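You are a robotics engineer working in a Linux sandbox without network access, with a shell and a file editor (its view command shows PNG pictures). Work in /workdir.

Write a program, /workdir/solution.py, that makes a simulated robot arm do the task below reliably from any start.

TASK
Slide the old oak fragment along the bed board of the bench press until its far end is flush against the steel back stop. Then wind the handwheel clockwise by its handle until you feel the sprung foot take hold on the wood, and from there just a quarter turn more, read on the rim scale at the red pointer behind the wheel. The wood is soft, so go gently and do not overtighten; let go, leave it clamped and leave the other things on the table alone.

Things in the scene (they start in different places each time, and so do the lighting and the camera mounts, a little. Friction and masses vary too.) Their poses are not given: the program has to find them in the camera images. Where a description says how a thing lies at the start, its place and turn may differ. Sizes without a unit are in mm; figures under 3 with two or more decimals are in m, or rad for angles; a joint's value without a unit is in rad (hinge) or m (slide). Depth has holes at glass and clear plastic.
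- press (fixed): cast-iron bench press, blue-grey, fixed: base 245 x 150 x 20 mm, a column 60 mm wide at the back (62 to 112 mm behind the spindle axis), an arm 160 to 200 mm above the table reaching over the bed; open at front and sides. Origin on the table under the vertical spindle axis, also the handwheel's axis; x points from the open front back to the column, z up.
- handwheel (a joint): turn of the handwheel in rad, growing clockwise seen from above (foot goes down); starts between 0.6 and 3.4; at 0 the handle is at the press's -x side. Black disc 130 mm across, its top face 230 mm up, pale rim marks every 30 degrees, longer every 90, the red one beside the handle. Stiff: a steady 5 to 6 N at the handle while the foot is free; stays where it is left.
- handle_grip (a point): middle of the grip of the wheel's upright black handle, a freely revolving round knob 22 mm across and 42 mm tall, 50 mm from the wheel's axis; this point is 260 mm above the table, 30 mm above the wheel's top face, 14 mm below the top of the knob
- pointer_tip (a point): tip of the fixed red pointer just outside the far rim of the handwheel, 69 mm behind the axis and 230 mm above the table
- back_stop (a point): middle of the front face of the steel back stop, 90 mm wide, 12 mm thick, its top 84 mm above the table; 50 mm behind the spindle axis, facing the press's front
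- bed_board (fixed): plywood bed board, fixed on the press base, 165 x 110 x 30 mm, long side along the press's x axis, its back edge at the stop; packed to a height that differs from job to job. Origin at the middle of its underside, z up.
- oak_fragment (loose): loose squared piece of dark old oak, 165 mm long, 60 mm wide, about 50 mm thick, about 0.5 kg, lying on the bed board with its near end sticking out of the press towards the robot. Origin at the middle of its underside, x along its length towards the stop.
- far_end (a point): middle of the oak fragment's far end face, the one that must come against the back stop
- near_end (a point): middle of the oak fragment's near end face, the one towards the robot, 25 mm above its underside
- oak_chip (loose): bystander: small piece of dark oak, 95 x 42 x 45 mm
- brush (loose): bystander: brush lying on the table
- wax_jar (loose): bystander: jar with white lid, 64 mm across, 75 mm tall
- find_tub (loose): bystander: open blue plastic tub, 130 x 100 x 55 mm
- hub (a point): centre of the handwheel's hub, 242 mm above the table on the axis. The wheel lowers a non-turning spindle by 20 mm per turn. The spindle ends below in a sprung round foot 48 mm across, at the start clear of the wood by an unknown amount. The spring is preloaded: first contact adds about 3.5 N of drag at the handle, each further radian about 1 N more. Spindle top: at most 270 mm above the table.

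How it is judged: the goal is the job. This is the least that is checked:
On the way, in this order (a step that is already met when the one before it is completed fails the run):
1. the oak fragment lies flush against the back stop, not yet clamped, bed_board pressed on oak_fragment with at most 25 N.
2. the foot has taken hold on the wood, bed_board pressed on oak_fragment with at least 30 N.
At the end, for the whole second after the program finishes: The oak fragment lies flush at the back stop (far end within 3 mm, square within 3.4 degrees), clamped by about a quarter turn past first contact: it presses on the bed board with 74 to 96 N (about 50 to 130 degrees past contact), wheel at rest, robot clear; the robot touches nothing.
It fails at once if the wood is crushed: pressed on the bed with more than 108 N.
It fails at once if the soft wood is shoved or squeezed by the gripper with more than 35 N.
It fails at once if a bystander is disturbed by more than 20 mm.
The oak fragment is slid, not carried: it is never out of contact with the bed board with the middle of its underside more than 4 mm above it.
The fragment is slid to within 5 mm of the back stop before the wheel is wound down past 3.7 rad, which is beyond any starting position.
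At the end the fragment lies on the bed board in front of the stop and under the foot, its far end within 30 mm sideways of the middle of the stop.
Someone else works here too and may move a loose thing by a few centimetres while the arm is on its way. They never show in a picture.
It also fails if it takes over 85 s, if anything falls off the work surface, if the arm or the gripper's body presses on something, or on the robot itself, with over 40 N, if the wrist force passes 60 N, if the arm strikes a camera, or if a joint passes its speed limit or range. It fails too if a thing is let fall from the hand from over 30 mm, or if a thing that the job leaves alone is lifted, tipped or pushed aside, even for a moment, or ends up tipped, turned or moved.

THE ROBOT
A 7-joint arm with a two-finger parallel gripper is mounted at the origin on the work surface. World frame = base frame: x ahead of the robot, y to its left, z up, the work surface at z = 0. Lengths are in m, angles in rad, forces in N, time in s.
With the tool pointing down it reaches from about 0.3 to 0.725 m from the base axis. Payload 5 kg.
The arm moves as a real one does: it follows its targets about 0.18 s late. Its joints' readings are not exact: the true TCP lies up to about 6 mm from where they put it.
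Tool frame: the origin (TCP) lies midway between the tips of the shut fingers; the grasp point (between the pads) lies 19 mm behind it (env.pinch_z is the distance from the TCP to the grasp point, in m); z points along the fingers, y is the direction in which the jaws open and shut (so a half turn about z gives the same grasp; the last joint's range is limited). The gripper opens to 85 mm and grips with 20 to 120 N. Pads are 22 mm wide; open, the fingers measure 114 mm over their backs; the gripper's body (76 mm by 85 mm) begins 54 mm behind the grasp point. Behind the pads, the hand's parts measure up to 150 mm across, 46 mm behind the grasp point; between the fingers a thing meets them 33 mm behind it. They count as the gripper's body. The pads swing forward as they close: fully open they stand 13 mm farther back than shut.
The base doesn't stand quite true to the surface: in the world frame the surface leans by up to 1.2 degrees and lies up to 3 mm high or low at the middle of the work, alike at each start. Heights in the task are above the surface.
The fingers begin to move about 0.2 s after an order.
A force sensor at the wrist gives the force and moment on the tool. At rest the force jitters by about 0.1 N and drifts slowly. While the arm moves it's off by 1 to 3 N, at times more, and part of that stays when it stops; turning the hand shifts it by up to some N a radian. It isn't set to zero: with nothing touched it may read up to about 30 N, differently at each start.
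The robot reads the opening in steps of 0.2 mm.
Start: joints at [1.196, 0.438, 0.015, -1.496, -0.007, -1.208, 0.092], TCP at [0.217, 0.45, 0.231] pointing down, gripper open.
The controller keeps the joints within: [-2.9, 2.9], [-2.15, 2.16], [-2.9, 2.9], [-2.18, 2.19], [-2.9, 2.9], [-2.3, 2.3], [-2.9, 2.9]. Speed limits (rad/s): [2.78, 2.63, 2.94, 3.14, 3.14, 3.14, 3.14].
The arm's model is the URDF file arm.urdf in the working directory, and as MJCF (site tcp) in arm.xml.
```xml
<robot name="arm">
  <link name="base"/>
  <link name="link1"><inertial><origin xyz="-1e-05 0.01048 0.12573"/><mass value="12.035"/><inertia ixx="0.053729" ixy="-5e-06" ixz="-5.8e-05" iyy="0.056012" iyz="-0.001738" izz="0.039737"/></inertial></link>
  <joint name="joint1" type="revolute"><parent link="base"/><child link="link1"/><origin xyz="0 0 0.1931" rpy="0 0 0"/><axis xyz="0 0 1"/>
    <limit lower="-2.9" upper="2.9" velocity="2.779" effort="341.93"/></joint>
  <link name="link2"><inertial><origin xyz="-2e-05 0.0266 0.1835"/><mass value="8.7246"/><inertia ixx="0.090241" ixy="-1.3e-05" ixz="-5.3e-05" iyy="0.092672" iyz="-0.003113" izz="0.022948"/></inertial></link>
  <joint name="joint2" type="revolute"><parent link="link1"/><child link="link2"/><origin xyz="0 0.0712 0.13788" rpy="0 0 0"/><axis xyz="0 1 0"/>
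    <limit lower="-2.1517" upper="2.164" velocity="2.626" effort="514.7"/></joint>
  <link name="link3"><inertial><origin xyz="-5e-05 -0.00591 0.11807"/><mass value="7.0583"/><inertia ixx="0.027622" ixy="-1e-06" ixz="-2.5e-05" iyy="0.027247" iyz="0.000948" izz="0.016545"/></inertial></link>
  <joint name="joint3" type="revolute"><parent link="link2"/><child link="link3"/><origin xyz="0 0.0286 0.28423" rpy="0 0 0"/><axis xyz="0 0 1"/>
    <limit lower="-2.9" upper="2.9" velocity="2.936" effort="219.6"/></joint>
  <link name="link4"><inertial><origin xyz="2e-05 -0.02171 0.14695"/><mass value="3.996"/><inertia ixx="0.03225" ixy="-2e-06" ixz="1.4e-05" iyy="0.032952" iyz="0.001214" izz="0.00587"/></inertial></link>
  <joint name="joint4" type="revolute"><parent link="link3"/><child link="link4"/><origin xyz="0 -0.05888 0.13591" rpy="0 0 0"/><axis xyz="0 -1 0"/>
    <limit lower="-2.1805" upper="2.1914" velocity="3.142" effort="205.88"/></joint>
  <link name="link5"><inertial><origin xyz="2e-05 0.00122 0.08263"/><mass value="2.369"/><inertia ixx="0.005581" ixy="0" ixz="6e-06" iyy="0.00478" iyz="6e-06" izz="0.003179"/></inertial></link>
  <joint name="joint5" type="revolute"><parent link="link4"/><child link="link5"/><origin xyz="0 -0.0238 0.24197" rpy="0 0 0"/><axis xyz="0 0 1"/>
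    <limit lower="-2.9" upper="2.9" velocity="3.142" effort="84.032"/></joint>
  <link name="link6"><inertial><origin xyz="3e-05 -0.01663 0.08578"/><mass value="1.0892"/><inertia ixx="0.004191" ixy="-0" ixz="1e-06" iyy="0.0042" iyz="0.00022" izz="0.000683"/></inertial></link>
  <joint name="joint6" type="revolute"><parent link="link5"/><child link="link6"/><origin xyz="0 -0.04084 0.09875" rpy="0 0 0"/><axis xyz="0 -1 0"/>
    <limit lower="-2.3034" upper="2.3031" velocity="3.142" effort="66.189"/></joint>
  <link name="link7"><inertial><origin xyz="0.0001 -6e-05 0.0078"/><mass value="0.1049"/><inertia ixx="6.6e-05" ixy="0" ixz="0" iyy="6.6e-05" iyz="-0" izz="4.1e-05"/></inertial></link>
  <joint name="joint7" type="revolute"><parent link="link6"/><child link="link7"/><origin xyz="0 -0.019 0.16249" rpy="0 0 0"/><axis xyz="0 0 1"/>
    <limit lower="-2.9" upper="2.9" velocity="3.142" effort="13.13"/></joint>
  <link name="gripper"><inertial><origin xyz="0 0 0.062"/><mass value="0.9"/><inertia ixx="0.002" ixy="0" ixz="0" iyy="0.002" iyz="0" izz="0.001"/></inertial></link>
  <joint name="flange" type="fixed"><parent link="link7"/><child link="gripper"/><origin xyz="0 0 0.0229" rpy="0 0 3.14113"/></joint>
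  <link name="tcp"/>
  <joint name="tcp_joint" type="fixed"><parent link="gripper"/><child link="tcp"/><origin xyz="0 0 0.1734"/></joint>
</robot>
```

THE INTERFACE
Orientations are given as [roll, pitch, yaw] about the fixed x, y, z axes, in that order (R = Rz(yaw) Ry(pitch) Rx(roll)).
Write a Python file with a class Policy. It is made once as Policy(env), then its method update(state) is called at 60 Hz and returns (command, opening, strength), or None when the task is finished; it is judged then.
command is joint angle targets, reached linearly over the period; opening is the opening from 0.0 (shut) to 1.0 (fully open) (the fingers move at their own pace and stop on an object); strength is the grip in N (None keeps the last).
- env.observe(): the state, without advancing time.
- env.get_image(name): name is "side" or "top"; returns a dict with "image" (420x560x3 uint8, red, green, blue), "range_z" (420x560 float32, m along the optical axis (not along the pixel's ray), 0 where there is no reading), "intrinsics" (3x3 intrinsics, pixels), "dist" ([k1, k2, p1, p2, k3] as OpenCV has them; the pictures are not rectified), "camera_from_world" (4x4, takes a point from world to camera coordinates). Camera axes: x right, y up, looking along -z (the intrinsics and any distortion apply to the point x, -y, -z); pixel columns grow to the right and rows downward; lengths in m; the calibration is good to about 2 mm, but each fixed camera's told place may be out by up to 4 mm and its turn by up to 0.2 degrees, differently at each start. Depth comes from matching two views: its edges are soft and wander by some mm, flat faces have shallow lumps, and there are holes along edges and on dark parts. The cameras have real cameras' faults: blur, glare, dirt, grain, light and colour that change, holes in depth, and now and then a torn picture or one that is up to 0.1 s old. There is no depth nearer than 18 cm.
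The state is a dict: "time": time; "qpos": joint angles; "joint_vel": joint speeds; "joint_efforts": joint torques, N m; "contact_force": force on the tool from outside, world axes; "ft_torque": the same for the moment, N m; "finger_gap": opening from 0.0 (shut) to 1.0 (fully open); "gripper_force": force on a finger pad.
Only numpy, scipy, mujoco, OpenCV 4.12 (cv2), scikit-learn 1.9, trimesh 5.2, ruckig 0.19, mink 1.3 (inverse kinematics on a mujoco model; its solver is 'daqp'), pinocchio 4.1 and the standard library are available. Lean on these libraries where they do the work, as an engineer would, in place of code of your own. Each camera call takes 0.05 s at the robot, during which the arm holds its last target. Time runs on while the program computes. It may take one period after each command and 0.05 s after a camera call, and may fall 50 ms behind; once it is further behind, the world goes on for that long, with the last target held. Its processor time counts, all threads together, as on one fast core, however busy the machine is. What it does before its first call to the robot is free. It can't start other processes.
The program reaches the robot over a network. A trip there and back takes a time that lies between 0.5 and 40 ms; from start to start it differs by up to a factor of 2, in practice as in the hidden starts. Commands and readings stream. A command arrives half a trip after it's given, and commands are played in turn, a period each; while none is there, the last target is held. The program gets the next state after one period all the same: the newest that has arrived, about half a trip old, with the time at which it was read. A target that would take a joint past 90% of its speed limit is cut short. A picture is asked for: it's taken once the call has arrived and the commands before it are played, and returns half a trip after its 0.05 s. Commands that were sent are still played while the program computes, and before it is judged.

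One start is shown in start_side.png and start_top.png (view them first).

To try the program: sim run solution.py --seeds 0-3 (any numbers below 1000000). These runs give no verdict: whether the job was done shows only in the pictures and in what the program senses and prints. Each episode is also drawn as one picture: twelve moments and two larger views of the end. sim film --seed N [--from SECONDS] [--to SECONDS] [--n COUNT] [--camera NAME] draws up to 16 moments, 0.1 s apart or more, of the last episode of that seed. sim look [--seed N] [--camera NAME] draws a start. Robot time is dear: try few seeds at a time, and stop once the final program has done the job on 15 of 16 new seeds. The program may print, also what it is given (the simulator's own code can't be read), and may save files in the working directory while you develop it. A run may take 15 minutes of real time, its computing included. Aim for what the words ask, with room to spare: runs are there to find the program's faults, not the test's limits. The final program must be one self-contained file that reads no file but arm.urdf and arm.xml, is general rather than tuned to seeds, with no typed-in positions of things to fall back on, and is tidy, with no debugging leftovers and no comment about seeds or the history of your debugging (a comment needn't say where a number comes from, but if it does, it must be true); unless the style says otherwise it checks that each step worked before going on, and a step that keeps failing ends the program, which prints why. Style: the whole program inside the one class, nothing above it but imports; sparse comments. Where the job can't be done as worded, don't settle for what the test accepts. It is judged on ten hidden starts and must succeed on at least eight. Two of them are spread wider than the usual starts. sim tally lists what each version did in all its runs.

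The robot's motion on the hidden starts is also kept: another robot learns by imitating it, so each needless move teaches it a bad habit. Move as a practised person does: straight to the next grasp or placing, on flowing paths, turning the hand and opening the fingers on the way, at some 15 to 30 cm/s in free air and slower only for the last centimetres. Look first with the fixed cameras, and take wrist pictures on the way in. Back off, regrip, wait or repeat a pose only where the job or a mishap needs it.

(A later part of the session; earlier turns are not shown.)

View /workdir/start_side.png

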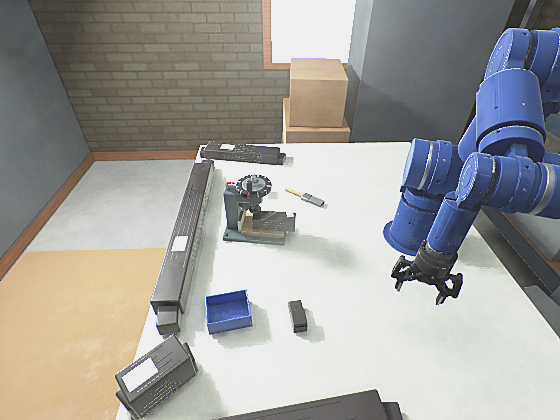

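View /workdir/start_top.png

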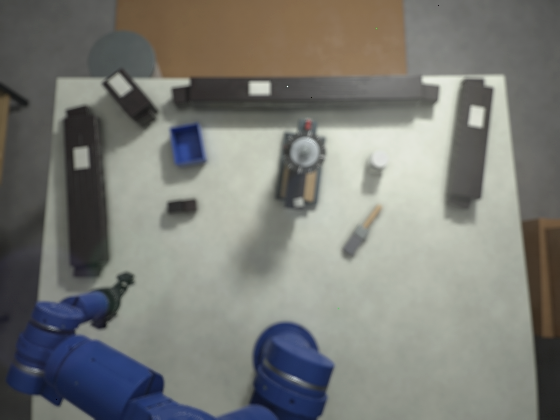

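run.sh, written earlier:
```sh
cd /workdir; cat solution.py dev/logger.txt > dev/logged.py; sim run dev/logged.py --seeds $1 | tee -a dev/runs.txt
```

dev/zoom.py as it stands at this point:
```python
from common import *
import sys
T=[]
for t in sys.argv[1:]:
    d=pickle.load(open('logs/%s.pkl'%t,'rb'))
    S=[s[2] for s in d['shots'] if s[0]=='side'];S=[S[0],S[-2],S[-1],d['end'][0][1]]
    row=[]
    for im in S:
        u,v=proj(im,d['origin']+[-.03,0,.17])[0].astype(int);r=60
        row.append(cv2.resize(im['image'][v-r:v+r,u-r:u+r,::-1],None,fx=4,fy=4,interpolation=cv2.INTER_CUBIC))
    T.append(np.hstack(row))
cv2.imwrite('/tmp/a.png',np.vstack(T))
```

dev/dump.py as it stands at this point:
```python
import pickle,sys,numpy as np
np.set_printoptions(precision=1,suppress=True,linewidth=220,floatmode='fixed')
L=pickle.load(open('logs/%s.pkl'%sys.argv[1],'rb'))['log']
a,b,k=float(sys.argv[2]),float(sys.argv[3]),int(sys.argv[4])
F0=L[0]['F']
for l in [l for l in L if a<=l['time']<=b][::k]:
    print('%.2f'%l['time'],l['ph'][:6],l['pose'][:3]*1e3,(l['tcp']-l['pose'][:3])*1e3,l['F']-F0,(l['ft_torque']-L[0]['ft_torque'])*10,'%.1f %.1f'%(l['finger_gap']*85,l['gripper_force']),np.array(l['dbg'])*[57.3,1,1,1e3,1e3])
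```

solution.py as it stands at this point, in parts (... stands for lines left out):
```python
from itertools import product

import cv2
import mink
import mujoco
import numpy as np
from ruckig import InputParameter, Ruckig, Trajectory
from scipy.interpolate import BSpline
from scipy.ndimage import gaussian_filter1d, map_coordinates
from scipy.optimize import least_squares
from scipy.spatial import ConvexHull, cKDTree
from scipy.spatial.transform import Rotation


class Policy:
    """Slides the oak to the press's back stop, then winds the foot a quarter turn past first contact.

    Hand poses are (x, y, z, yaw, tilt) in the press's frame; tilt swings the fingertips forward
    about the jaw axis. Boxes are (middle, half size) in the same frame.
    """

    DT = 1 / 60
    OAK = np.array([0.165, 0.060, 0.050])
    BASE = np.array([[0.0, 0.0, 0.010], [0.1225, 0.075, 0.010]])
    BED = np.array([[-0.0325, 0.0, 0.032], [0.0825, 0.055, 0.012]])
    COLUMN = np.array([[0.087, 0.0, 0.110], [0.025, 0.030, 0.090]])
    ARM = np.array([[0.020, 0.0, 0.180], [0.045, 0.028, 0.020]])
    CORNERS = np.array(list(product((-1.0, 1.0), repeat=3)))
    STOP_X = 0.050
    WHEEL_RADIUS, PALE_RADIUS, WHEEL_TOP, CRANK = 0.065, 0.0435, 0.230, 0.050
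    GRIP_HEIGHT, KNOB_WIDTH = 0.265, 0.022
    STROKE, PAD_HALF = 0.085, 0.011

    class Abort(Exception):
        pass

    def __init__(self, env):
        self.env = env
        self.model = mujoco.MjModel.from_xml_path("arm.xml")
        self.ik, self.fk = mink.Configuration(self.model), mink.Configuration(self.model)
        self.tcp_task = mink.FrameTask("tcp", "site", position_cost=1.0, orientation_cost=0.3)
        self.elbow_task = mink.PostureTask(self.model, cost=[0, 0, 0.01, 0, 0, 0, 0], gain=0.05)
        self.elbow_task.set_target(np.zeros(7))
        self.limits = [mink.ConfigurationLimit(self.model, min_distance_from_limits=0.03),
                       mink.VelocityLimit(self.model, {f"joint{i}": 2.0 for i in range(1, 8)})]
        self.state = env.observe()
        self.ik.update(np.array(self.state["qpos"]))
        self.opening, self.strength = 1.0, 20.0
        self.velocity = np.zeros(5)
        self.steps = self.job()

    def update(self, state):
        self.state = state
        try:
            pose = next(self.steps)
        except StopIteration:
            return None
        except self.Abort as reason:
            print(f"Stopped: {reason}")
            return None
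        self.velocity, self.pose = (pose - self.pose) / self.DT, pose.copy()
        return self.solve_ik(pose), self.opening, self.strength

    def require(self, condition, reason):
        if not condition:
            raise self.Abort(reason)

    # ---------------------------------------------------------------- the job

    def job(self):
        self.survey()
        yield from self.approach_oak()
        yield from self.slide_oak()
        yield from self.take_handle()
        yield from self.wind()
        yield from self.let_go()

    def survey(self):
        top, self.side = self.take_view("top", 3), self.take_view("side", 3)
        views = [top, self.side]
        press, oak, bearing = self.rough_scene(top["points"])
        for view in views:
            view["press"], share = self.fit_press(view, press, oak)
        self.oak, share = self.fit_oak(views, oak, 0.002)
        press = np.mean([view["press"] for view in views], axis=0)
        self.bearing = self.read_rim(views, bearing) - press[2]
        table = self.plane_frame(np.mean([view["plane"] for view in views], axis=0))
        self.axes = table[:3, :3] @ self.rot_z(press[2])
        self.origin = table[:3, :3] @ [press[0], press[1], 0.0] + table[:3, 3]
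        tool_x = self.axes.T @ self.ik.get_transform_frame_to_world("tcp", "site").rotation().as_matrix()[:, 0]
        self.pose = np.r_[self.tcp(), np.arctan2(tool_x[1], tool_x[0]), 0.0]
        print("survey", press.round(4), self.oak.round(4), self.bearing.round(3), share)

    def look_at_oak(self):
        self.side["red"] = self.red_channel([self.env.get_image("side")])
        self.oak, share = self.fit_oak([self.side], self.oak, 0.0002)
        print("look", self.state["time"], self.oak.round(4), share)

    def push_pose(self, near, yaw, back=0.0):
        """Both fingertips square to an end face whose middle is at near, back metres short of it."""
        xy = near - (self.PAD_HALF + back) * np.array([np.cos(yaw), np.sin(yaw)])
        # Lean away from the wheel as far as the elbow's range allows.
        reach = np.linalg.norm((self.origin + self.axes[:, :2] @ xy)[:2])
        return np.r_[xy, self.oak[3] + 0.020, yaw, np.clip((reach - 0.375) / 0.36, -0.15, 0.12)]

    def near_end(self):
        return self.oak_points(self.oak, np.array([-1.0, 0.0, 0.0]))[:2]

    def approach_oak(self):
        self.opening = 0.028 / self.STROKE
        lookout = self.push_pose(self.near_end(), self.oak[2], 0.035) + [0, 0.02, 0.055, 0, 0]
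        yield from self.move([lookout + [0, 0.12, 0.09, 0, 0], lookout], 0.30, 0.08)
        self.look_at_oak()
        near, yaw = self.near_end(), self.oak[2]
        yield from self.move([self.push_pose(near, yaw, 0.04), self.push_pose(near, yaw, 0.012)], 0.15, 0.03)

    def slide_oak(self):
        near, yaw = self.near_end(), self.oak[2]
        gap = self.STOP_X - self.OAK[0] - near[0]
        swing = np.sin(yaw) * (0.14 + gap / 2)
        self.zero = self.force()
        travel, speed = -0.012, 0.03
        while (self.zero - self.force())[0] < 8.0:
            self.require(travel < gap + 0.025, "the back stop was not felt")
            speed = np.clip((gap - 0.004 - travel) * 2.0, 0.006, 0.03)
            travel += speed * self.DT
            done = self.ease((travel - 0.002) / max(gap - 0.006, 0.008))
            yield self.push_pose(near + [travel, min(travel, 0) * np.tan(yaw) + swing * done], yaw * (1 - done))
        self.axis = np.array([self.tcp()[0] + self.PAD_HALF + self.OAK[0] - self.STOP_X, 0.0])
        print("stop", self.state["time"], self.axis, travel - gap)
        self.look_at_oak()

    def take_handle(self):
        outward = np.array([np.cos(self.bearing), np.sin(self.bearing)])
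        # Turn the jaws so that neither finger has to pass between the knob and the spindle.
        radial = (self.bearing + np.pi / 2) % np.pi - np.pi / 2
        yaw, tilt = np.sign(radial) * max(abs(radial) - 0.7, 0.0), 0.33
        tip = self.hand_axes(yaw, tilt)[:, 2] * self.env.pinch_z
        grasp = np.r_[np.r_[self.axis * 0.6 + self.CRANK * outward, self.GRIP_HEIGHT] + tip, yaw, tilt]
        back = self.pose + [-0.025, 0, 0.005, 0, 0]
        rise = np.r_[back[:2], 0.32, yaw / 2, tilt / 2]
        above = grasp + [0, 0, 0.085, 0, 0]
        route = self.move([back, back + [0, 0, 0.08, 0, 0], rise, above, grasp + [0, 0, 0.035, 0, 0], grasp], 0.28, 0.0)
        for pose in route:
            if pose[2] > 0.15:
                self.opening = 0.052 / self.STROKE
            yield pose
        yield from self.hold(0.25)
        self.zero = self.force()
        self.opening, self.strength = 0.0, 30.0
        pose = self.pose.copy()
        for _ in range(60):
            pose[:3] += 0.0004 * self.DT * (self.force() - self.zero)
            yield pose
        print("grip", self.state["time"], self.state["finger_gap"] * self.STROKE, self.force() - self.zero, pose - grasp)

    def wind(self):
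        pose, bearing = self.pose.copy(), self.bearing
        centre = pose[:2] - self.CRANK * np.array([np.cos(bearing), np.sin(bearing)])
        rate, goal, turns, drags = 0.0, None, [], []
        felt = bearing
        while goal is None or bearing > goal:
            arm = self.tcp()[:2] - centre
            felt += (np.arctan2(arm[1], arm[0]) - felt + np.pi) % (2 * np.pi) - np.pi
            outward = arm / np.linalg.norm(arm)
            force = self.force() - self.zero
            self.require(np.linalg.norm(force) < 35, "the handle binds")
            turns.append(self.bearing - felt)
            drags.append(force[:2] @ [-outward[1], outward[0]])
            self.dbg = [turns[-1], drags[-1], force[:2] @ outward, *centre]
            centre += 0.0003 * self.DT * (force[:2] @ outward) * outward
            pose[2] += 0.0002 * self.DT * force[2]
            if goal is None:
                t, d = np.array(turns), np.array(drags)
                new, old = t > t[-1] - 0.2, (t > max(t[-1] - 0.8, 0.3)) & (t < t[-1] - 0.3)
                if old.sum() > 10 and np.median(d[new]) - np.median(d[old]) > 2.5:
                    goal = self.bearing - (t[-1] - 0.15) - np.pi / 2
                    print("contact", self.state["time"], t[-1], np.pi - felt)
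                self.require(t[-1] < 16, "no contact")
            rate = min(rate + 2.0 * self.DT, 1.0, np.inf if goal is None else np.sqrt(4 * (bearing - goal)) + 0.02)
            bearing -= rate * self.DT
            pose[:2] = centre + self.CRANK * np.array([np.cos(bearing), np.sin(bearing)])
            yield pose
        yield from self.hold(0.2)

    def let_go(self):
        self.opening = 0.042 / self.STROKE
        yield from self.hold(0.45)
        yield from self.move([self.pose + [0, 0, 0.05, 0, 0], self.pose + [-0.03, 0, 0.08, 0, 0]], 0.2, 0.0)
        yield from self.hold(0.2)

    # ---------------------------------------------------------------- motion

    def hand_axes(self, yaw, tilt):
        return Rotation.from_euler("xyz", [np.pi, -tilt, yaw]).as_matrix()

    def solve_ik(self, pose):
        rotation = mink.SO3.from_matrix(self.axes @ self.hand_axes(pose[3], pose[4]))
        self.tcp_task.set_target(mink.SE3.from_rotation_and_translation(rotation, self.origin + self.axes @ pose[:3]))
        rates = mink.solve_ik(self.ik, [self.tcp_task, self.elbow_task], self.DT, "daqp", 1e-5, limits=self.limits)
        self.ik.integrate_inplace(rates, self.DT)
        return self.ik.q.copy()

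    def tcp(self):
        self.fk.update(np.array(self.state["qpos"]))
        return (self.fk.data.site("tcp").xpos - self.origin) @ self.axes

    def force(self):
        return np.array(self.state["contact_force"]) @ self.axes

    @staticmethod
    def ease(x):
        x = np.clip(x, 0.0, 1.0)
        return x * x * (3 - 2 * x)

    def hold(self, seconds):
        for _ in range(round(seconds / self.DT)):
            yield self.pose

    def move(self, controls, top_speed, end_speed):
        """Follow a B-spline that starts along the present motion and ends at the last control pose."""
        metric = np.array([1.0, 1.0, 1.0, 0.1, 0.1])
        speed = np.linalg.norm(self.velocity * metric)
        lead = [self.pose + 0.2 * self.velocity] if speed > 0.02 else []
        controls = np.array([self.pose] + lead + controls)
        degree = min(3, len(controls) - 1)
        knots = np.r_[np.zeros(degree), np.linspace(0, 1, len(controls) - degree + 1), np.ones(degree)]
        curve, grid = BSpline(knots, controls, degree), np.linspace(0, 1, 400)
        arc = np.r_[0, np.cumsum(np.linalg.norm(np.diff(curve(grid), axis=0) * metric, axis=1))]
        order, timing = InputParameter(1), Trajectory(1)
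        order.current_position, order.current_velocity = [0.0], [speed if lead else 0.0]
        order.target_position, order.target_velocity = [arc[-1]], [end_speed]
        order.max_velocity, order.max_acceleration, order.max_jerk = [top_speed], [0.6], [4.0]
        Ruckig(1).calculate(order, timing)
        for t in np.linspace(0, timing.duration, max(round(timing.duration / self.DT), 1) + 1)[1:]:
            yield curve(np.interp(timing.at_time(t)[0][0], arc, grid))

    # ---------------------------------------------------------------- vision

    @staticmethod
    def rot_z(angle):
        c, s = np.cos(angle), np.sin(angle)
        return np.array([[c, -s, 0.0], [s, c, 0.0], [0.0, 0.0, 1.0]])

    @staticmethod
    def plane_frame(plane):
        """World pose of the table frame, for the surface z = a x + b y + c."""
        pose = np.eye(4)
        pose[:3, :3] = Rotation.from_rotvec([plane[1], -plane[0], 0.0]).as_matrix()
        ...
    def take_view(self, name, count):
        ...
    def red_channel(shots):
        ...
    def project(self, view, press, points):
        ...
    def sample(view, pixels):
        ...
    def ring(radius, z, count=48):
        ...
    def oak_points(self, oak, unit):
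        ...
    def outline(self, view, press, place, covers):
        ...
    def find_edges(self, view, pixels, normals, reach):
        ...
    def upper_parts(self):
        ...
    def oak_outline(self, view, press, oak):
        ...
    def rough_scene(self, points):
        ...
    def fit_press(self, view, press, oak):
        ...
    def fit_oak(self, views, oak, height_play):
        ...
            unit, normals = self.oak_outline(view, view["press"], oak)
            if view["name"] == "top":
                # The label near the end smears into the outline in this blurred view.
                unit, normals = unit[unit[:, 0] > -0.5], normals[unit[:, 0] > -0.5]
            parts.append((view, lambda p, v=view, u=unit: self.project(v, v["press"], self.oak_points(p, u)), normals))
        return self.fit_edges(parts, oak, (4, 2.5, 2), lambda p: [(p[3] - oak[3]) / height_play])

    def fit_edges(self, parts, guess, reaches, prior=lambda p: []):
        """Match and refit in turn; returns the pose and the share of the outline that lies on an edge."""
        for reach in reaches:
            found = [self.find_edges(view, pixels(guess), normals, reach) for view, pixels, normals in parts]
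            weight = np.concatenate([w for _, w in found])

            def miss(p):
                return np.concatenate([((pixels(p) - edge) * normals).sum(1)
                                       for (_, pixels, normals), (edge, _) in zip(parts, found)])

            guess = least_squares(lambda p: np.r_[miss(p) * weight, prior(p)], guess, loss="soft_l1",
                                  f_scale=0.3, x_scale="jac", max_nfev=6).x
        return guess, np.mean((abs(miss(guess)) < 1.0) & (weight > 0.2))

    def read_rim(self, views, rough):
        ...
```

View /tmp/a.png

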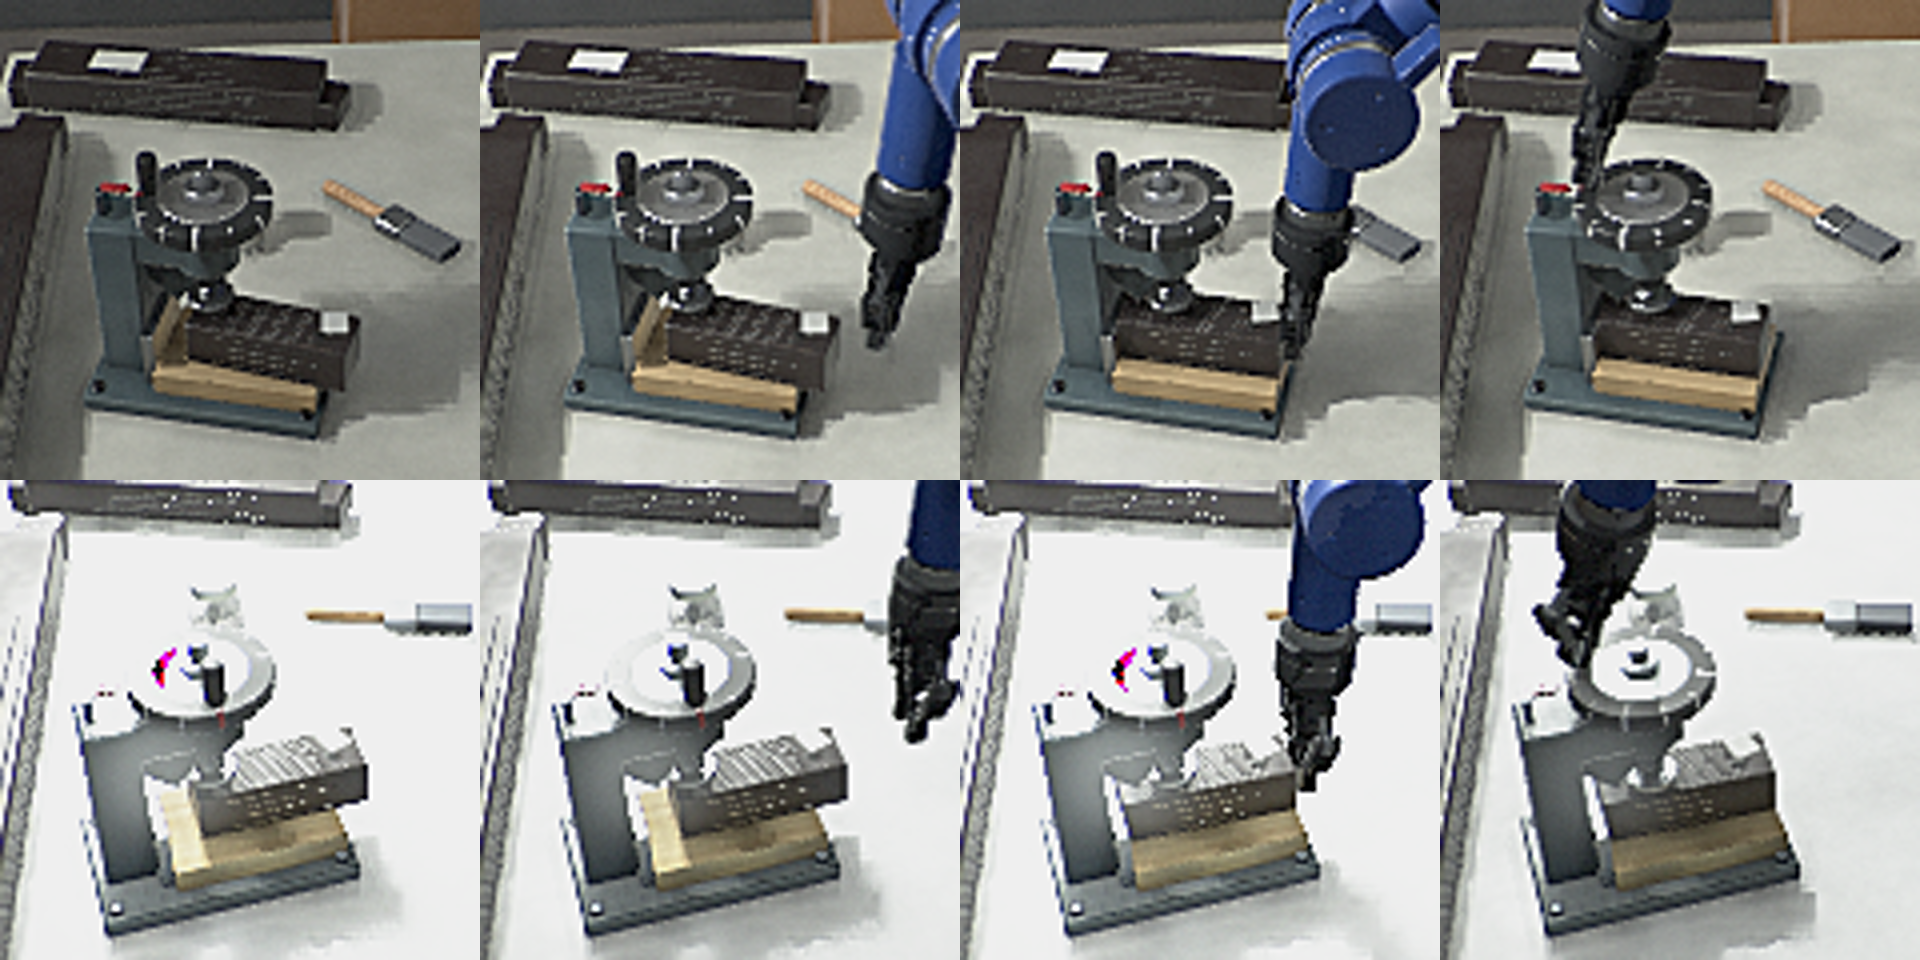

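```bash
cd /workdir; cat > dev/plot.py <<'E'
import numpy as np,cv2
COL=[(200,0,0),(0,0,220),(0,150,0),(200,0,200),(0,150,200),(0,0,0),(150,150,0)]
def panel(x,ys,title,W=940,H=200,ylim=None):
    I=np.full((H,W,3),255,np.uint8);xs=x if isinstance(x,list) else [x]*len(ys)
    lo,hi=ylim or (min(np.min(y) for y in ys),max(np.max(y) for y in ys)+1e-9);x0=min(np.min(a) for a in xs);x1=max(np.max(a) for a in xs)
    X=lambda a:40+(a-x0)/(x1-x0)*(W-45);Y=lambda a:H-15-(a-lo)/(hi-lo)*(H-25)
    def ticks(a,b,n):
        s=10**np.floor(np.log10((b-a)/n));s*=min(k for k in(1,2,5,10) if (b-a)/(s*k)<=n*1.3);return np.arange(np.ceil(a/s),b/s)*s
    for t in ticks(lo,hi,6): cv2.line(I,(40,int(Y(t))),(W,int(Y(t))),(220,)*3);cv2.putText(I,'%g'%round(t,4),(0,int(Y(t))+4),0,.38,(0,0,0))
    for t in ticks(x0,x1,14): cv2.line(I,(int(X(t)),0),(int(X(t)),H-15),(220,)*3);cv2.putText(I,'%g'%round(t,4),(int(X(t))-6,H-3),0,.38,(0,0,0))
    for a,y,c in zip(xs,ys,COL): cv2.polylines(I,[np.c_[X(np.array(a)),Y(np.array(y))].astype(np.int32)],False,c,1,cv2.LINE_AA)
    cv2.putText(I,title,(45,12),0,.45,(0,0,0));return I
def grid(P,n=2,f='/tmp/a.png'):
    P=P+[P[0]*0+255]*(-len(P)%n);cv2.imwrite(f,np.vstack([np.hstack(P[i:i+n]) for i in range(0,len(P),n)]))
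E
cat > dev/id.py <<'E'
import pickle,sys,mujoco
from plot import *
m=mujoco.MjModel.from_xml_path('arm.xml');d=mujoco.MjData(m)
L=pickle.load(open('logs/%s.pkl'%sys.argv[1],'rb'))['log']
g=lambda k:np.array([l[k] for l in L])
t,c,q,e,v=g('time'),g('cmd'),g('qpos'),g('joint_efforts'),g('joint_vel')
G=[]
for x in q: d.qpos[:]=x;mujoco.mj_forward(m,d);G.append(d.qfrc_bias.copy())
e=e-np.array(G)
T=np.arange(0,t[-1],.002);C=np.array([np.interp(T,t,c[:,j]) for j in range(7)]).T
from scipy.signal import lfilter
def filt(delay,tau):
    a=.002/(tau+.001);F=lfilter([a],[1,a-1],C-C[0],axis=0)+C[0]
    return np.array([np.interp(t-delay,T,F[:,j]) for j in range(7)]).T
from scipy.optimize import least_squares
r=least_squares(lambda p:(filt(*p)-q).ravel(),[.05,.13],loss='cauchy',f_scale=.001);print(r.x)
f=filt(*r.x);P=[]
for j in range(7):
    P.append(panel(t,[(f-q)[:,j]*1e3,np.clip(np.gradient(f[:,j],t)*100,-10,10),np.clip(v[:,j]*100,-10,10)],'J%d err mrad, ref vel, vel'%(j+1),ylim=(-15,15)))
    P.append(panel(t,[e[:,j]],'effort-gravity'))
grid(P)
E
python dev/id.py 491862
```

View /tmp/a.png

```text
[0.11006472 0.10703868]
```

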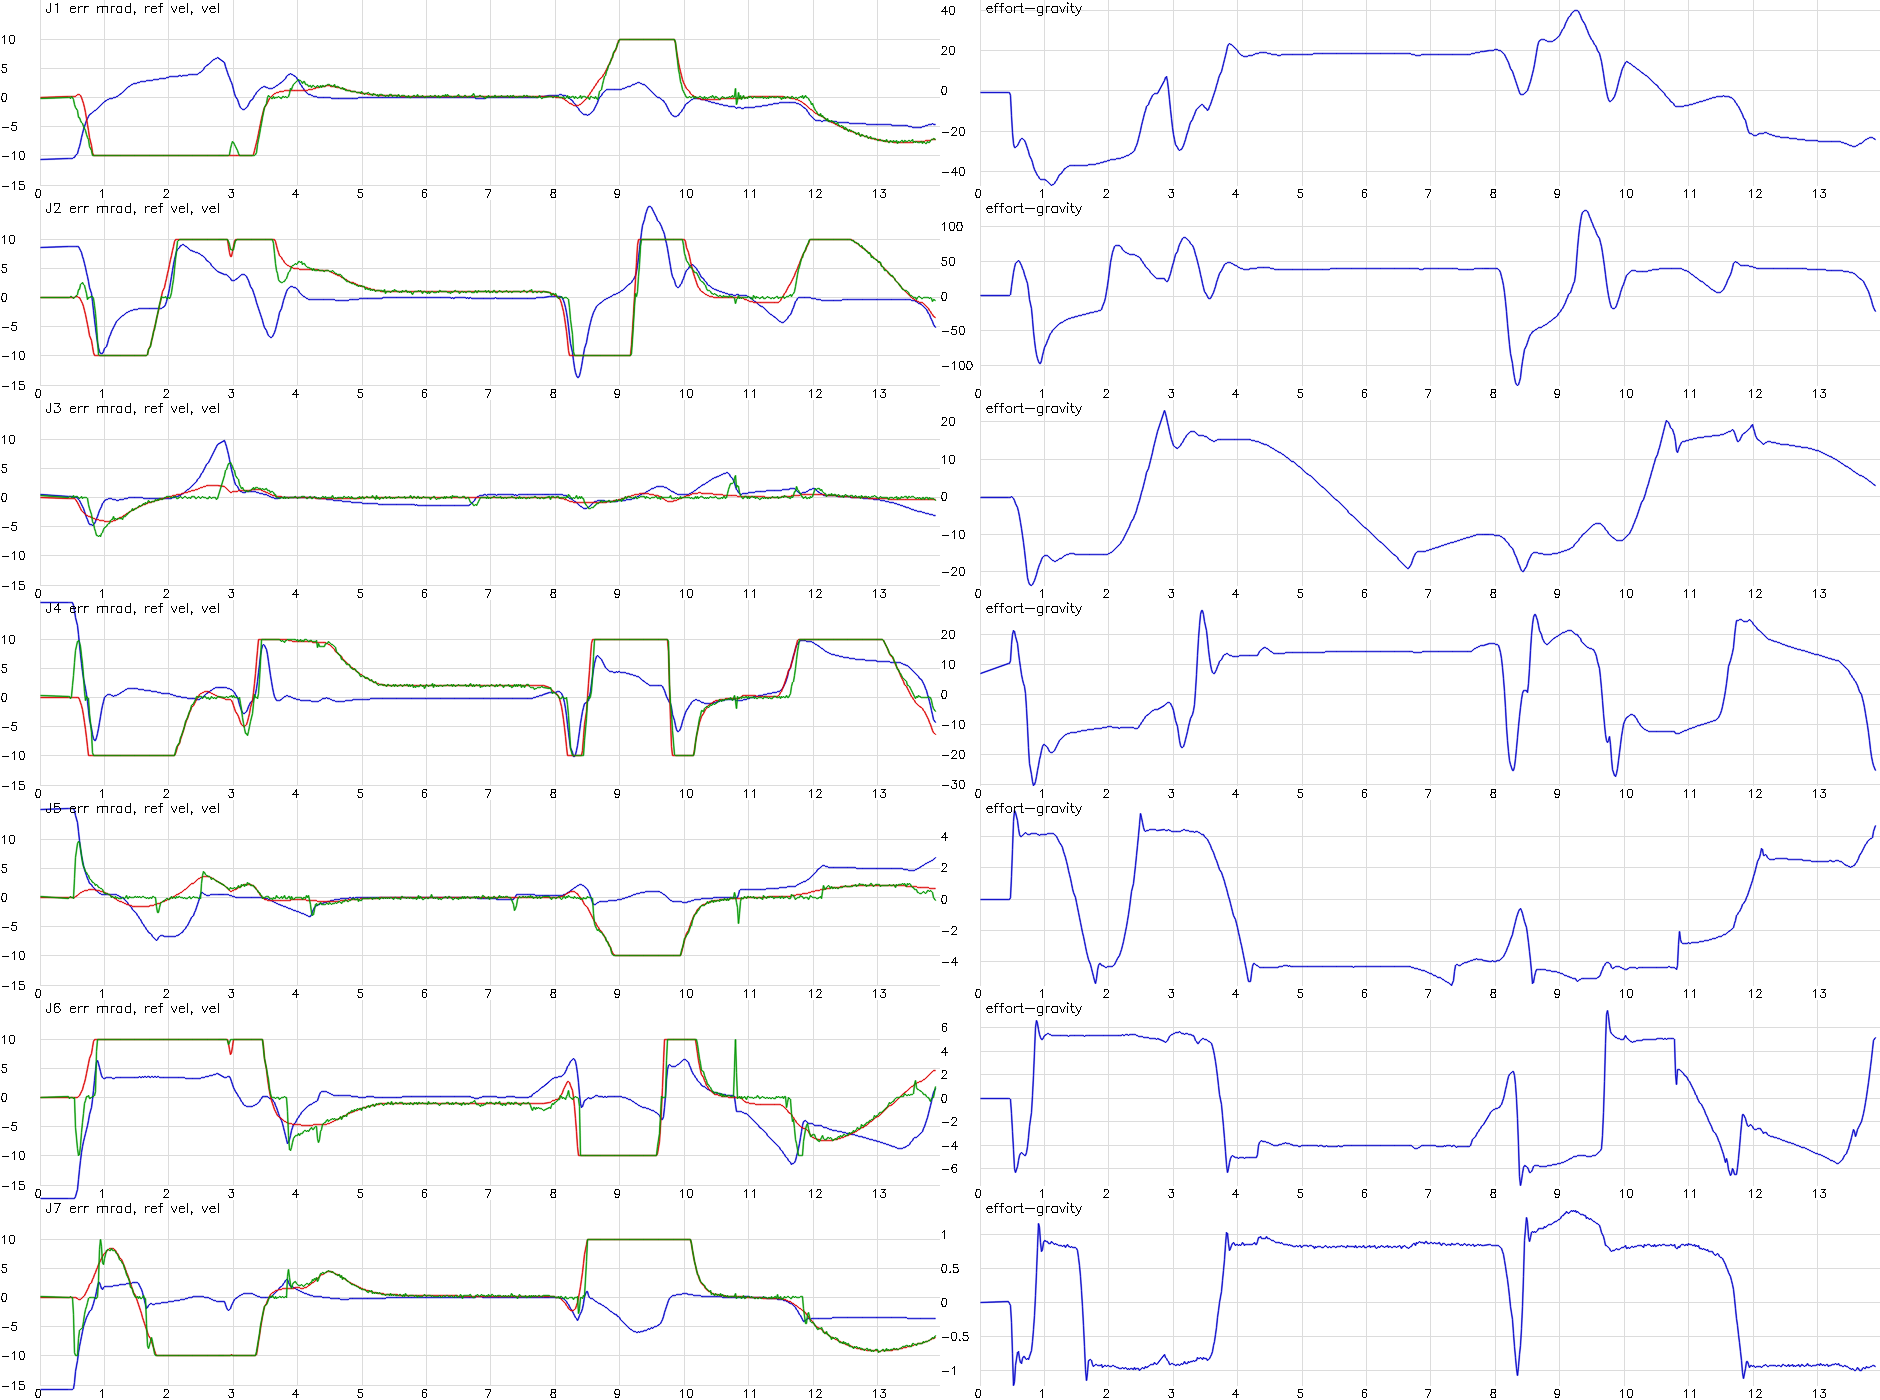

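```bash
cd /workdir; cat > dev/id2.py <<'E'
import pickle,sys,mujoco
from plot import *
from scipy.signal import lfilter
from scipy.optimize import least_squares
np.set_printoptions(precision=3,suppress=True,linewidth=200)
m=mujoco.MjModel.from_xml_path('arm.xml');d=mujoco.MjData(m)
for tag in sys.argv[1:]:
    L=pickle.load(open('logs/%s.pkl'%tag,'rb'))['log']
    g=lambda k:np.array([l[k] for l in L])
    t,c,q,e,v=g('time'),g('cmd'),g('qpos'),g('joint_efforts'),g('joint_vel');ph=g('ph')
    G=[]
    for x in q: d.qpos[:]=x;mujoco.mj_forward(m,d);G.append(d.qfrc_bias.copy())
    e=e-np.array(G)
    T=np.arange(0,t[-1],.002);C=np.array([np.interp(T,t,c[:,j]) for j in range(7)]).T
    def filt(delay,tau):
        a=.002/(tau+.001);F=lfilter([a],[1,a-1],C-C[0],axis=0)+C[0]
        return np.array([np.interp(t-delay,T,F[:,j]) for j in range(7)]).T
    w=t>t[ph=='wind'][0]-.4
    def fit(p,show=False):
        f=filt(*p);R=[]
        for j in range(7):
            A=np.c_[(f-q)[w,j],v[w,j],np.ones(w.sum())];x=np.linalg.lstsq(A,e[w,j],rcond=None)[0];r=A@x-e[w,j];R.append(r/(e[w,j].std()+.3))
            if show:
                s=(abs(v[:,j])>.015)&(abs(v[:,j])<.15)&(abs(np.gradient(v[:,j],t))<.15)&(t>3)
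                print(j+1,x,r.std().round(2),'fric +/-',np.median(e[s&(v[:,j]>0),j]).round(2),np.median(e[s&(v[:,j]<0),j]).round(2))
        return np.concatenate(R)
    r=least_squares(fit,[.08,.11]);print(tag,r.x);fit(r.x,True)
E
python dev/id2.py 491862 378621 2>/dev/null
```

```text
491862 [0.071 0.104]
1 [6067.606 -274.863    2.212] 0.85 fric +/- 18.1 -24.4
2 [8664.608 -318.017   39.562] 2.45 fric +/- 39.46 nan
3 [2857.394  -62.013   13.197] 0.43 fric +/- 16.36 -15.9
4 [3065.746  -99.431   -9.354] 1.55 fric +/- 14.35 -12.15
5 [1277.118  -26.362   -4.431] 0.16 fric +/- 2.52 -4.5
6 [818.432 -10.641   2.863] 0.77 fric +/- 5.0 -3.96
7 [405.628 -12.475   0.844] 0.05 fric +/- 0.86 -0.92
378621 [0.049 0.106]
1 [5664.714 -310.875  -20.301] 0.58 fric +/- 15.89 -18.97
2 [7767.284   85.135   38.53 ] 0.52 fric +/- 39.92 nan
3 [2112.299   -1.982  -15.344] 0.07 fric +/- 16.08 -15.58
4 [2523.897  -89.565  -12.121] 0.18 fric +/- 14.24 -13.04
5 [1072.625   -4.689   -4.198] 0.03 fric +/- 3.9 -4.37
6 [979.8    -3.324   4.963] 0.07 fric +/- 5.02 -4.11
7 [288.683  -5.105   0.839] 0.06 fric +/- nan -0.86
```

```bash
cd /workdir; python - <<'E'
s=open('solution.py').read()
vision=s[s.index('    # ---------------------------------------------------------------- vision'):]
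vision=vision.replace('''    def fit_edges(self''','''    def search_oak(self, view, oak):
        """Best match of the fragment's outline on a grid of poses some centimetres around oak."""
        unit, normals = self.oak_outline(view, view["press"], oak)
        unit, normals = unit[::2], normals[::2]
        shifts = np.array(list(product(np.arange(-0.048, 0.049, 0.004), np.arange(-0.04, 0.041, 0.004), [0.0])))
        middle = self.oak_points(oak, np.zeros(3))
        moves = self.project(view, view["press"], middle + shifts) - self.project(view, view["press"], middle)
        height, width = view["red"].shape
        best = (-np.inf, oak)
        for turn in np.arange(-0.28, 0.29, 0.04):
            pixels = self.project(view, view["press"], self.oak_points(oak + [0, 0, turn, 0], unit)) + moves[:, None]
            sides = np.rint([pixels + 1.3 * normals, pixels - 1.3 * normals]).astype(int)
            outer, inner = view["red"][sides[..., 1].clip(0, height - 1), sides[..., 0].clip(0, width - 1)]
            score = np.clip((outer - inner) / (inner + 20), -0.1, 0.5).mean(1)
            if score.max() > best[0]:
                best = (score.max(), oak + np.r_[shifts[score.argmax(), :2], turn, 0.0])
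        return best[1]

    def fit_edges(self''')
head='''from itertools import product

import cv2
import mink
import mujoco
import numpy as np
from ruckig import InputParameter, Ruckig, Trajectory
from scipy.interpolate import BSpline
from scipy.ndimage import gaussian_filter1d, map_coordinates
from scipy.optimize import least_squares
from scipy.spatial import ConvexHull, cKDTree
from scipy.spatial.transform import Rotation


class Policy:
    """Slides the oak to the press's back stop, then winds the foot a quarter turn past first contact.

    Hand poses are (x, y, z, roll, tilt, yaw) in the press's frame: zero angles point the fingers
    down with the jaws across the press, and tilt swings the fingertips forward.
    """

    DT = 1 / 60
    OAK = np.array([0.165, 0.060, 0.050])
    # Parts of the press as (middle, half size).
    BASE = np.array([[0.0, 0.0, 0.010], [0.1225, 0.075, 0.010]])
    BED = np.array([[-0.0325, 0.0, 0.032], [0.0825, 0.055, 0.012]])
    COLUMN = np.array([[0.087, 0.0, 0.110], [0.025, 0.030, 0.090]])
    ARM = np.array([[0.020, 0.0, 0.180], [0.045, 0.028, 0.020]])
    CORNERS = np.array(list(product((-1.0, 1.0), repeat=3)))
    STOP_X = 0.050
    WHEEL_RADIUS, PALE_RADIUS, WHEEL_TOP, CRANK = 0.065, 0.0435, 0.230, 0.050
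    GRIP_HEIGHT, KNOB_WIDTH = 0.265, 0.022
    STROKE, TIP_AHEAD = 0.085, 0.010
    # How far each joint's target must lead for the servo to overcome the joint's friction.
    DEADBAND = np.array([2.8, 4.4, 5.0, 4.1, 3.2, 4.7, 2.0]) * 1e-3

    class Abort(Exception):
        pass

    def __init__(self, env):
        self.env = env
        self.model = mujoco.MjModel.from_xml_path("arm.xml")
        self.ik, self.fk = mink.Configuration(self.model), mink.Configuration(self.model)
        self.tcp_task = mink.FrameTask("tcp", "site", position_cost=1.0, orientation_cost=0.3)
        self.elbow_task = mink.PostureTask(self.model, cost=[0, 0, 1.0, 0, 0, 0, 0])
        self.limits = [mink.ConfigurationLimit(self.model, min_distance_from_limits=0.02),
                       mink.VelocityLimit(self.model, {f"joint{i}": 1.7 for i in range(1, 8)})]
        self.state = env.observe()
        self.ik.update(np.array(self.state["qpos"]))
        self.elbow_task.set_target(self.ik.q)
        self.lead, self.velocity = np.zeros(7), np.zeros(6)
        self.opening, self.strength = 1.0, 25.0
        self.steps = self.job()

    def update(self, state):
        self.state = state
        try:
            pose = next(self.steps)
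        except StopIteration:
            return None
        except self.Abort as reason:
            print(f"Stopped: {reason}")
            return None
        self.velocity, self.pose = (pose - self.pose) / self.DT, pose.copy()
        return self.joint_targets(pose), self.opening, self.strength

    def require(self, condition, reason):
        if not condition:
            raise self.Abort(reason)

    # ---------------------------------------------------------------- the job

    def job(self):
        self.survey()
        yield from self.approach_oak()
        yield from self.slide_oak()
        yield from self.take_handle()
        yield from self.wind()
        yield from self.let_go()

    def survey(self):
        top, self.side = self.take_view("top", 3), self.take_view("side", 3)
        views = [top, self.side]
        press, oak, bearing = self.rough_scene(top["points"])
        for view in views:
            view["press"], share = self.fit_press(view, press, oak)
        self.oak, share = self.fit_oak(views, oak, 0.002)
        press = np.mean([view["press"] for view in views], axis=0)
        self.bearing = self.read_rim(views, bearing) - press[2]
        table = self.plane_frame(np.mean([view["plane"] for view in views], axis=0))
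        self.axes = table[:3, :3] @ self.rot_z(press[2])
        self.origin = table[:3, :3] @ [press[0], press[1], 0.0] + table[:3, 3]
        hand = self.axes.T @ self.ik.data.site("tcp").xmat.reshape(3, 3) * [1, -1, -1]
        self.pose = np.r_[self.tcp(), Rotation.from_matrix(hand).as_euler("xyz") * [1, -1, 1]]
        print("survey", press.round(4), self.oak.round(4), self.bearing.round(3), share)

    def look_at_oak(self, guess):
        self.side["red"] = self.red_channel([self.env.get_image("side")])
        self.oak, share = self.fit_oak([self.side], self.search_oak(self.side, guess), 0.0002)
        print("look", self.state["time"], self.oak.round(4), share)

    def near_end(self):
        return self.oak_points(self.oak, np.array([-1.0, 0.0, 0.0]))[:2]

    def push_pose(self, near, yaw, back=0.0):
        """Both fingertips square to an end face whose middle is at near, back metres short of it."""
        xy = near - (self.TIP_AHEAD + back) * np.array([np.cos(yaw), np.sin(yaw)])
        # Lean away from the wheel as far as the elbow's range allows.
        reach = np.linalg.norm((self.origin + self.axes[:, :2] @ xy)[:2])
        return np.r_[xy, self.oak[3] + 0.020, 0.0, np.clip((reach - 0.37) / 0.36, -0.15, 0.15), yaw]

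    def approach_oak(self):
        self.opening = 0.028 / self.STROKE
        lookout = self.push_pose(self.near_end(), self.oak[2], 0.04) + self.shift(0, 0.015, 0.05)
        yield from self.move([lookout + self.shift(0, 0.12, 0.09), lookout], 0.30, 0.08)
        self.look_at_oak(self.oak)
        near, yaw = self.near_end(), self.oak[2]
        yield from self.move([self.push_pose(near, yaw, 0.04), self.push_pose(near, yaw, 0.012)], 0.15, 0.03)

    def slide_oak(self):
        near, yaw = self.near_end(), self.oak[2]
        gap = self.STOP_X - self.OAK[0] - near[0]
        # Pushed at one end, the fragment turns about a point near its other end.
        swing = np.sin(yaw) * (0.14 + gap / 2)
        touch_x = self.push_pose(near, yaw)[0]
        zero = self.force()
        travel, touched, swung, lift, push = -0.012, None, 0.0, 0.0, 0.0
        while push < 8.0 or swung < 1.0:
            self.require(travel < gap + 0.025, "the back stop was not felt")
            force = self.force() - zero
            push = -force[0]
            if touched is None and (self.state["gripper_force"] > 0.5 or push > 4.0):
                touched, swing_from = self.tcp()[0] - touch_x, travel
            left = gap - travel + (-0.006 if touched is None else touched - 0.003)
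            creep = np.clip(0.0015 * (10.0 - push), -0.004, 0.007)
            travel += self.DT * (creep if push > 6.0 else np.clip(4.0 * left, 0.007, 0.03))
            if touched is not None:
                due = 1.0 if push > 7.0 else (travel - swing_from) / max(gap + touched - 0.003 - swing_from, 0.003)
                swung = min(max(due, swung), swung + self.DT * 0.02 / max(abs(swing), 0.004), 1.0)
                lift += 0.0003 * self.DT * force[2]
            turned = swung * swung * (3 - 2 * swung)
            side = min(travel, 0.0) * np.tan(yaw) + swing * turned
            yield self.push_pose(near + [travel, side], yaw * (1 - turned)) + self.shift(0, 0, lift)
        self.reach_error = self.tcp()[0] + self.TIP_AHEAD + self.OAK[0] - self.STOP_X
        print("stop", self.state["time"], self.reach_error, touched)
        self.look_at_oak(np.array([self.STOP_X - self.OAK[0] / 2, near[1] + swing, 0.0, self.oak[3]]))

    def take_handle(self):
        outward = np.array([np.cos(self.bearing), np.sin(self.bearing)])
        # Turn the jaws so that neither finger has to pass between the knob and the spindle.
        radial = (self.bearing + np.pi / 2) % np.pi - np.pi / 2
        angles = np.array([0.0, 0.33, np.sign(radial) * max(abs(radial) - 0.7, 0.0)])
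        knob = np.r_[self.CRANK * outward + [0.7 * self.reach_error, 0.0], self.GRIP_HEIGHT]
        grasp = np.r_[knob + self.hand_axes(angles)[:, 2] * self.env.pinch_z, angles]
        back = self.pose + self.shift(-0.025, 0, 0.003)
        route = [back, back + self.shift(0, 0, 0.08), np.r_[back[:2], 0.32, angles / 2],
                 grasp + self.shift(0, 0, 0.085), grasp + self.shift(0, 0, 0.04), grasp]
        for pose in self.move(route, 0.28, 0.0):
            if pose[2] > 0.15:
                self.opening = 0.052 / self.STROKE
            yield pose
        yield from self.hold(0.1)
        self.opening = 0.0
        yield from self.hold(0.2)
        self.zero = self.force()
        pose, held = self.pose.copy(), 0
        for _ in range(60):
            pose[:3] += 0.0003 * self.DT * (self.force() - self.zero)
            yield pose
            held += self.state["gripper_force"] > 15
            if held > 6:
                break
        print("grip", self.state["time"], self.state["finger_gap"] * self.STROKE, self.force() - self.zero, pose - grasp)
        self.dbg0 = grasp[:2] - self.CRANK * outward

    def wind(self):
        pose, bearing = self.pose.copy(), self.bearing
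        centre = pose[:2] - self.CRANK * np.array([np.cos(bearing), np.sin(bearing)])
        rate, goal, turns, drags = 0.0, None, [], []
        felt, radius = bearing, self.CRANK
        while goal is None or bearing > goal:
            arm = self.tcp()[:2] - centre
            felt += (np.arctan2(arm[1], arm[0]) - felt + np.pi) % (2 * np.pi) - np.pi
            outward = arm / np.linalg.norm(arm)
            force = self.force() - self.zero
            self.require(np.linalg.norm(force) < 35, "the handle binds")
            turns.append(self.bearing - felt)
            drags.append(force[:2] @ [-outward[1], outward[0]])
            self.dbg = [turns[-1], drags[-1], force[:2] @ outward, *(centre - self.dbg0)]
            ahead = np.array([np.cos(bearing), np.sin(bearing)])
            centre += 0.00025 * self.DT * (force[:2] @ outward) * ahead
            radius += 0.00005 * self.DT * (force[:2] @ outward)
            pose[2] += 0.00015 * self.DT * force[2]
            if goal is None:
                t, d = np.array(turns), np.array(drags)
                new, old = t > t[-1] - 0.3, (t > max(t[-1] - 1.0, 0.25)) & (t < t[-1] - 0.4)
                if old.sum() > 10 and np.median(d[new]) - np.median(d[old]) > 2.5:
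                    goal = self.bearing - (t[-1] - 0.2) - np.pi / 2
                    print("contact", self.state["time"], t[-1], np.pi - felt)
                self.require(t[-1] < 16, "no contact")
            rate = min(rate + 2.0 * self.DT, 1.1, np.inf if goal is None else np.sqrt(4 * (bearing - goal)) + 0.02)
            bearing -= rate * self.DT
            pose[:2] = centre + radius * np.array([np.cos(bearing), np.sin(bearing)])
            yield pose
        yield from self.hold(0.15)

    def let_go(self):
        self.opening = 0.038 / self.STROKE
        yield from self.hold(0.25)
        yield from self.move([self.pose + self.shift(0, 0, 0.06), self.pose + self.shift(-0.04, 0, 0.10)], 0.25, 0.0)
        yield from self.hold(0.15)

    # ---------------------------------------------------------------- motion

    @staticmethod
    def shift(x, y, z):
        return np.array([x, y, z, 0.0, 0.0, 0.0])

    @staticmethod
    def hand_axes(angles):
        return Rotation.from_euler("xyz", angles * [1, -1, 1]).as_matrix() * [1, -1, -1]

    def joint_targets(self, pose):
        rotation = mink.SO3.from_matrix(self.axes @ self.hand_axes(pose[3:]))
        self.tcp_task.set_target(mink.SE3.from_rotation_and_translation(rotation, self.origin + self.axes @ pose[:3]))
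        rates = mink.solve_ik(self.ik, [self.tcp_task, self.elbow_task], self.DT, "daqp", 1e-5, limits=self.limits)
        self.ik.integrate_inplace(rates, self.DT)
        # Jump the deadband when a joint reverses; otherwise it sticks and the hand leaves its path.
        self.lead = np.clip(self.lead + 20 * rates * self.DT, -self.DEADBAND, self.DEADBAND)
        return self.ik.q + self.lead

    def tcp(self):
        self.fk.update(np.array(self.state["qpos"]))
        return (self.fk.data.site("tcp").xpos - self.origin) @ self.axes

    def force(self):
        return np.array(self.state["contact_force"]) @ self.axes

    def hold(self, seconds):
        for _ in range(round(seconds / self.DT)):
            yield self.pose

'''
mv=s[s.index('    def move(self'):s.index('    # ---------------------------------------------------------------- vision')].replace('[1.0, 1.0, 1.0, 0.1, 0.1]','[1.0, 1.0, 1.0, 0.1, 0.1, 0.1]')
open('solution.py','w').write(head+mv+vision)
E
cat > dev/trace.py <<'E'
import pickle,sys
from plot import *
P=[]
for tag in sys.argv[1:]:
    L=pickle.load(open('logs/%s.pkl'%tag,'rb'))['log']
    g=lambda k:np.array([l[k] for l in L])
    t,F,ph,D=g('time'),g('F'),g('ph'),g('dbg')
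    F=F-F[0];w=t>2.5
    P.append(panel(t[w],list(F[w].T)+[g('gripper_force')[w].clip(0,10)],tag+' Fx Fy Fz pad',H=260))
    w=ph=='wind'
    if w.sum()>2: P.append(panel(D[w,0],[D[w,1],D[w,2],D[w,3]*1e3,D[w,4]*1e3],'drag radial cx cy',H=260))
    else: P.append(P[-1]*0)
grid(P)
E
sh dev/run.sh 0-2
```

```text
seed 0: ran (17.42 s)
  peaks (forces smoothed over 0.04 s; joint_speed as a share of its limit): {'wrist_N': 23.1, 'joint_speed': 0.27}
  printed:
    survey [ 0.638  -0.0854 -0.2395] [-0.0597  0.0069 -0.1064  0.0407] 0.13 0.84
    look 2.8167 [-0.0593  0.007  -0.1109  0.0407] 0.7807017543859649
    stop 6.825 0.006880450152211379 0.0010449588506754315
    look 6.825 [-0.0234 -0.0035 -0.0309  0.0407] 0.7327586206896551
    grip 9.875 0.02106586651053864 [-4.23428137  0.06678639  7.71625222] [-1.15558598e-04  9.89402241e-05  3.44101112e-04  0.00000000e+00
      0.00000000e+00  0.00000000e+00]
    contact 13.0917 2.936738765607063 5.948437051535606
    tag 378621
seed 1: ran (17.72 s)
  peaks (forces smoothed over 0.04 s; joint_speed as a share of its limit): {'wrist_N': 19.52, 'joint_speed': 0.4}
  printed:
    survey [0.6493 0.0238 0.2124] [-0.0644 -0.0076  0.0066  0.0453] 1.634 0.8120805369127517
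    look 2.775 [-0.0635 -0.0079  0.013   0.0453] 0.9363636363636364
    stop 6.2417 0.006116524558864869 0.005355795764651922
    look 6.2417 [-0.0331 -0.0093 -0.0283  0.0453] 0.8240740740740741
    grip 9.1917 0.021313700234192035 [-4.21437248  4.19080448 10.92722001] [-8.50738029e-05  5.01732210e-04  4.36110917e-04  0.00000000e+00
      0.00000000e+00  0.00000000e+00]
    contact 13.3083 3.997340380598697 5.504639998453857
    tag 491862
seed 2: ran (19.22 s)
  peaks (forces smoothed over 0.04 s; joint_speed as a share of its limit): {'wrist_N': 19.29, 'joint_speed': 0.26}
  printed:
    survey [ 0.6222 -0.0111 -0.2049] [-0.0643  0.0008 -0.0611  0.0372] 1.332 0.8076923076923077
    look 2.6333 [-0.064   0.0007 -0.068   0.0371] 0.8173913043478261
    stop 6.6833 0.003972603215876516 -0.002272169559264292
    look 6.6833 [-0.0496 -0.0061 -0.0373  0.0371] 0.6991150442477876
    grip 9.6917 0.02106586651053864 [-7.01311971 -6.44338605 13.97197312] [-0.00016874 -0.00046822  0.00045025  0.          0.          0.        ]
    contact 14.8417 5.105630354384539 6.9147397160533774
    tag 221262
seed 0 drawn, picture: /workdir/pics/film_11_0.png
seed 1 drawn, picture: /workdir/pics/film_11_1.png
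seed 2 drawn, picture: /workdir/pics/film_11_2.png
3 run
```

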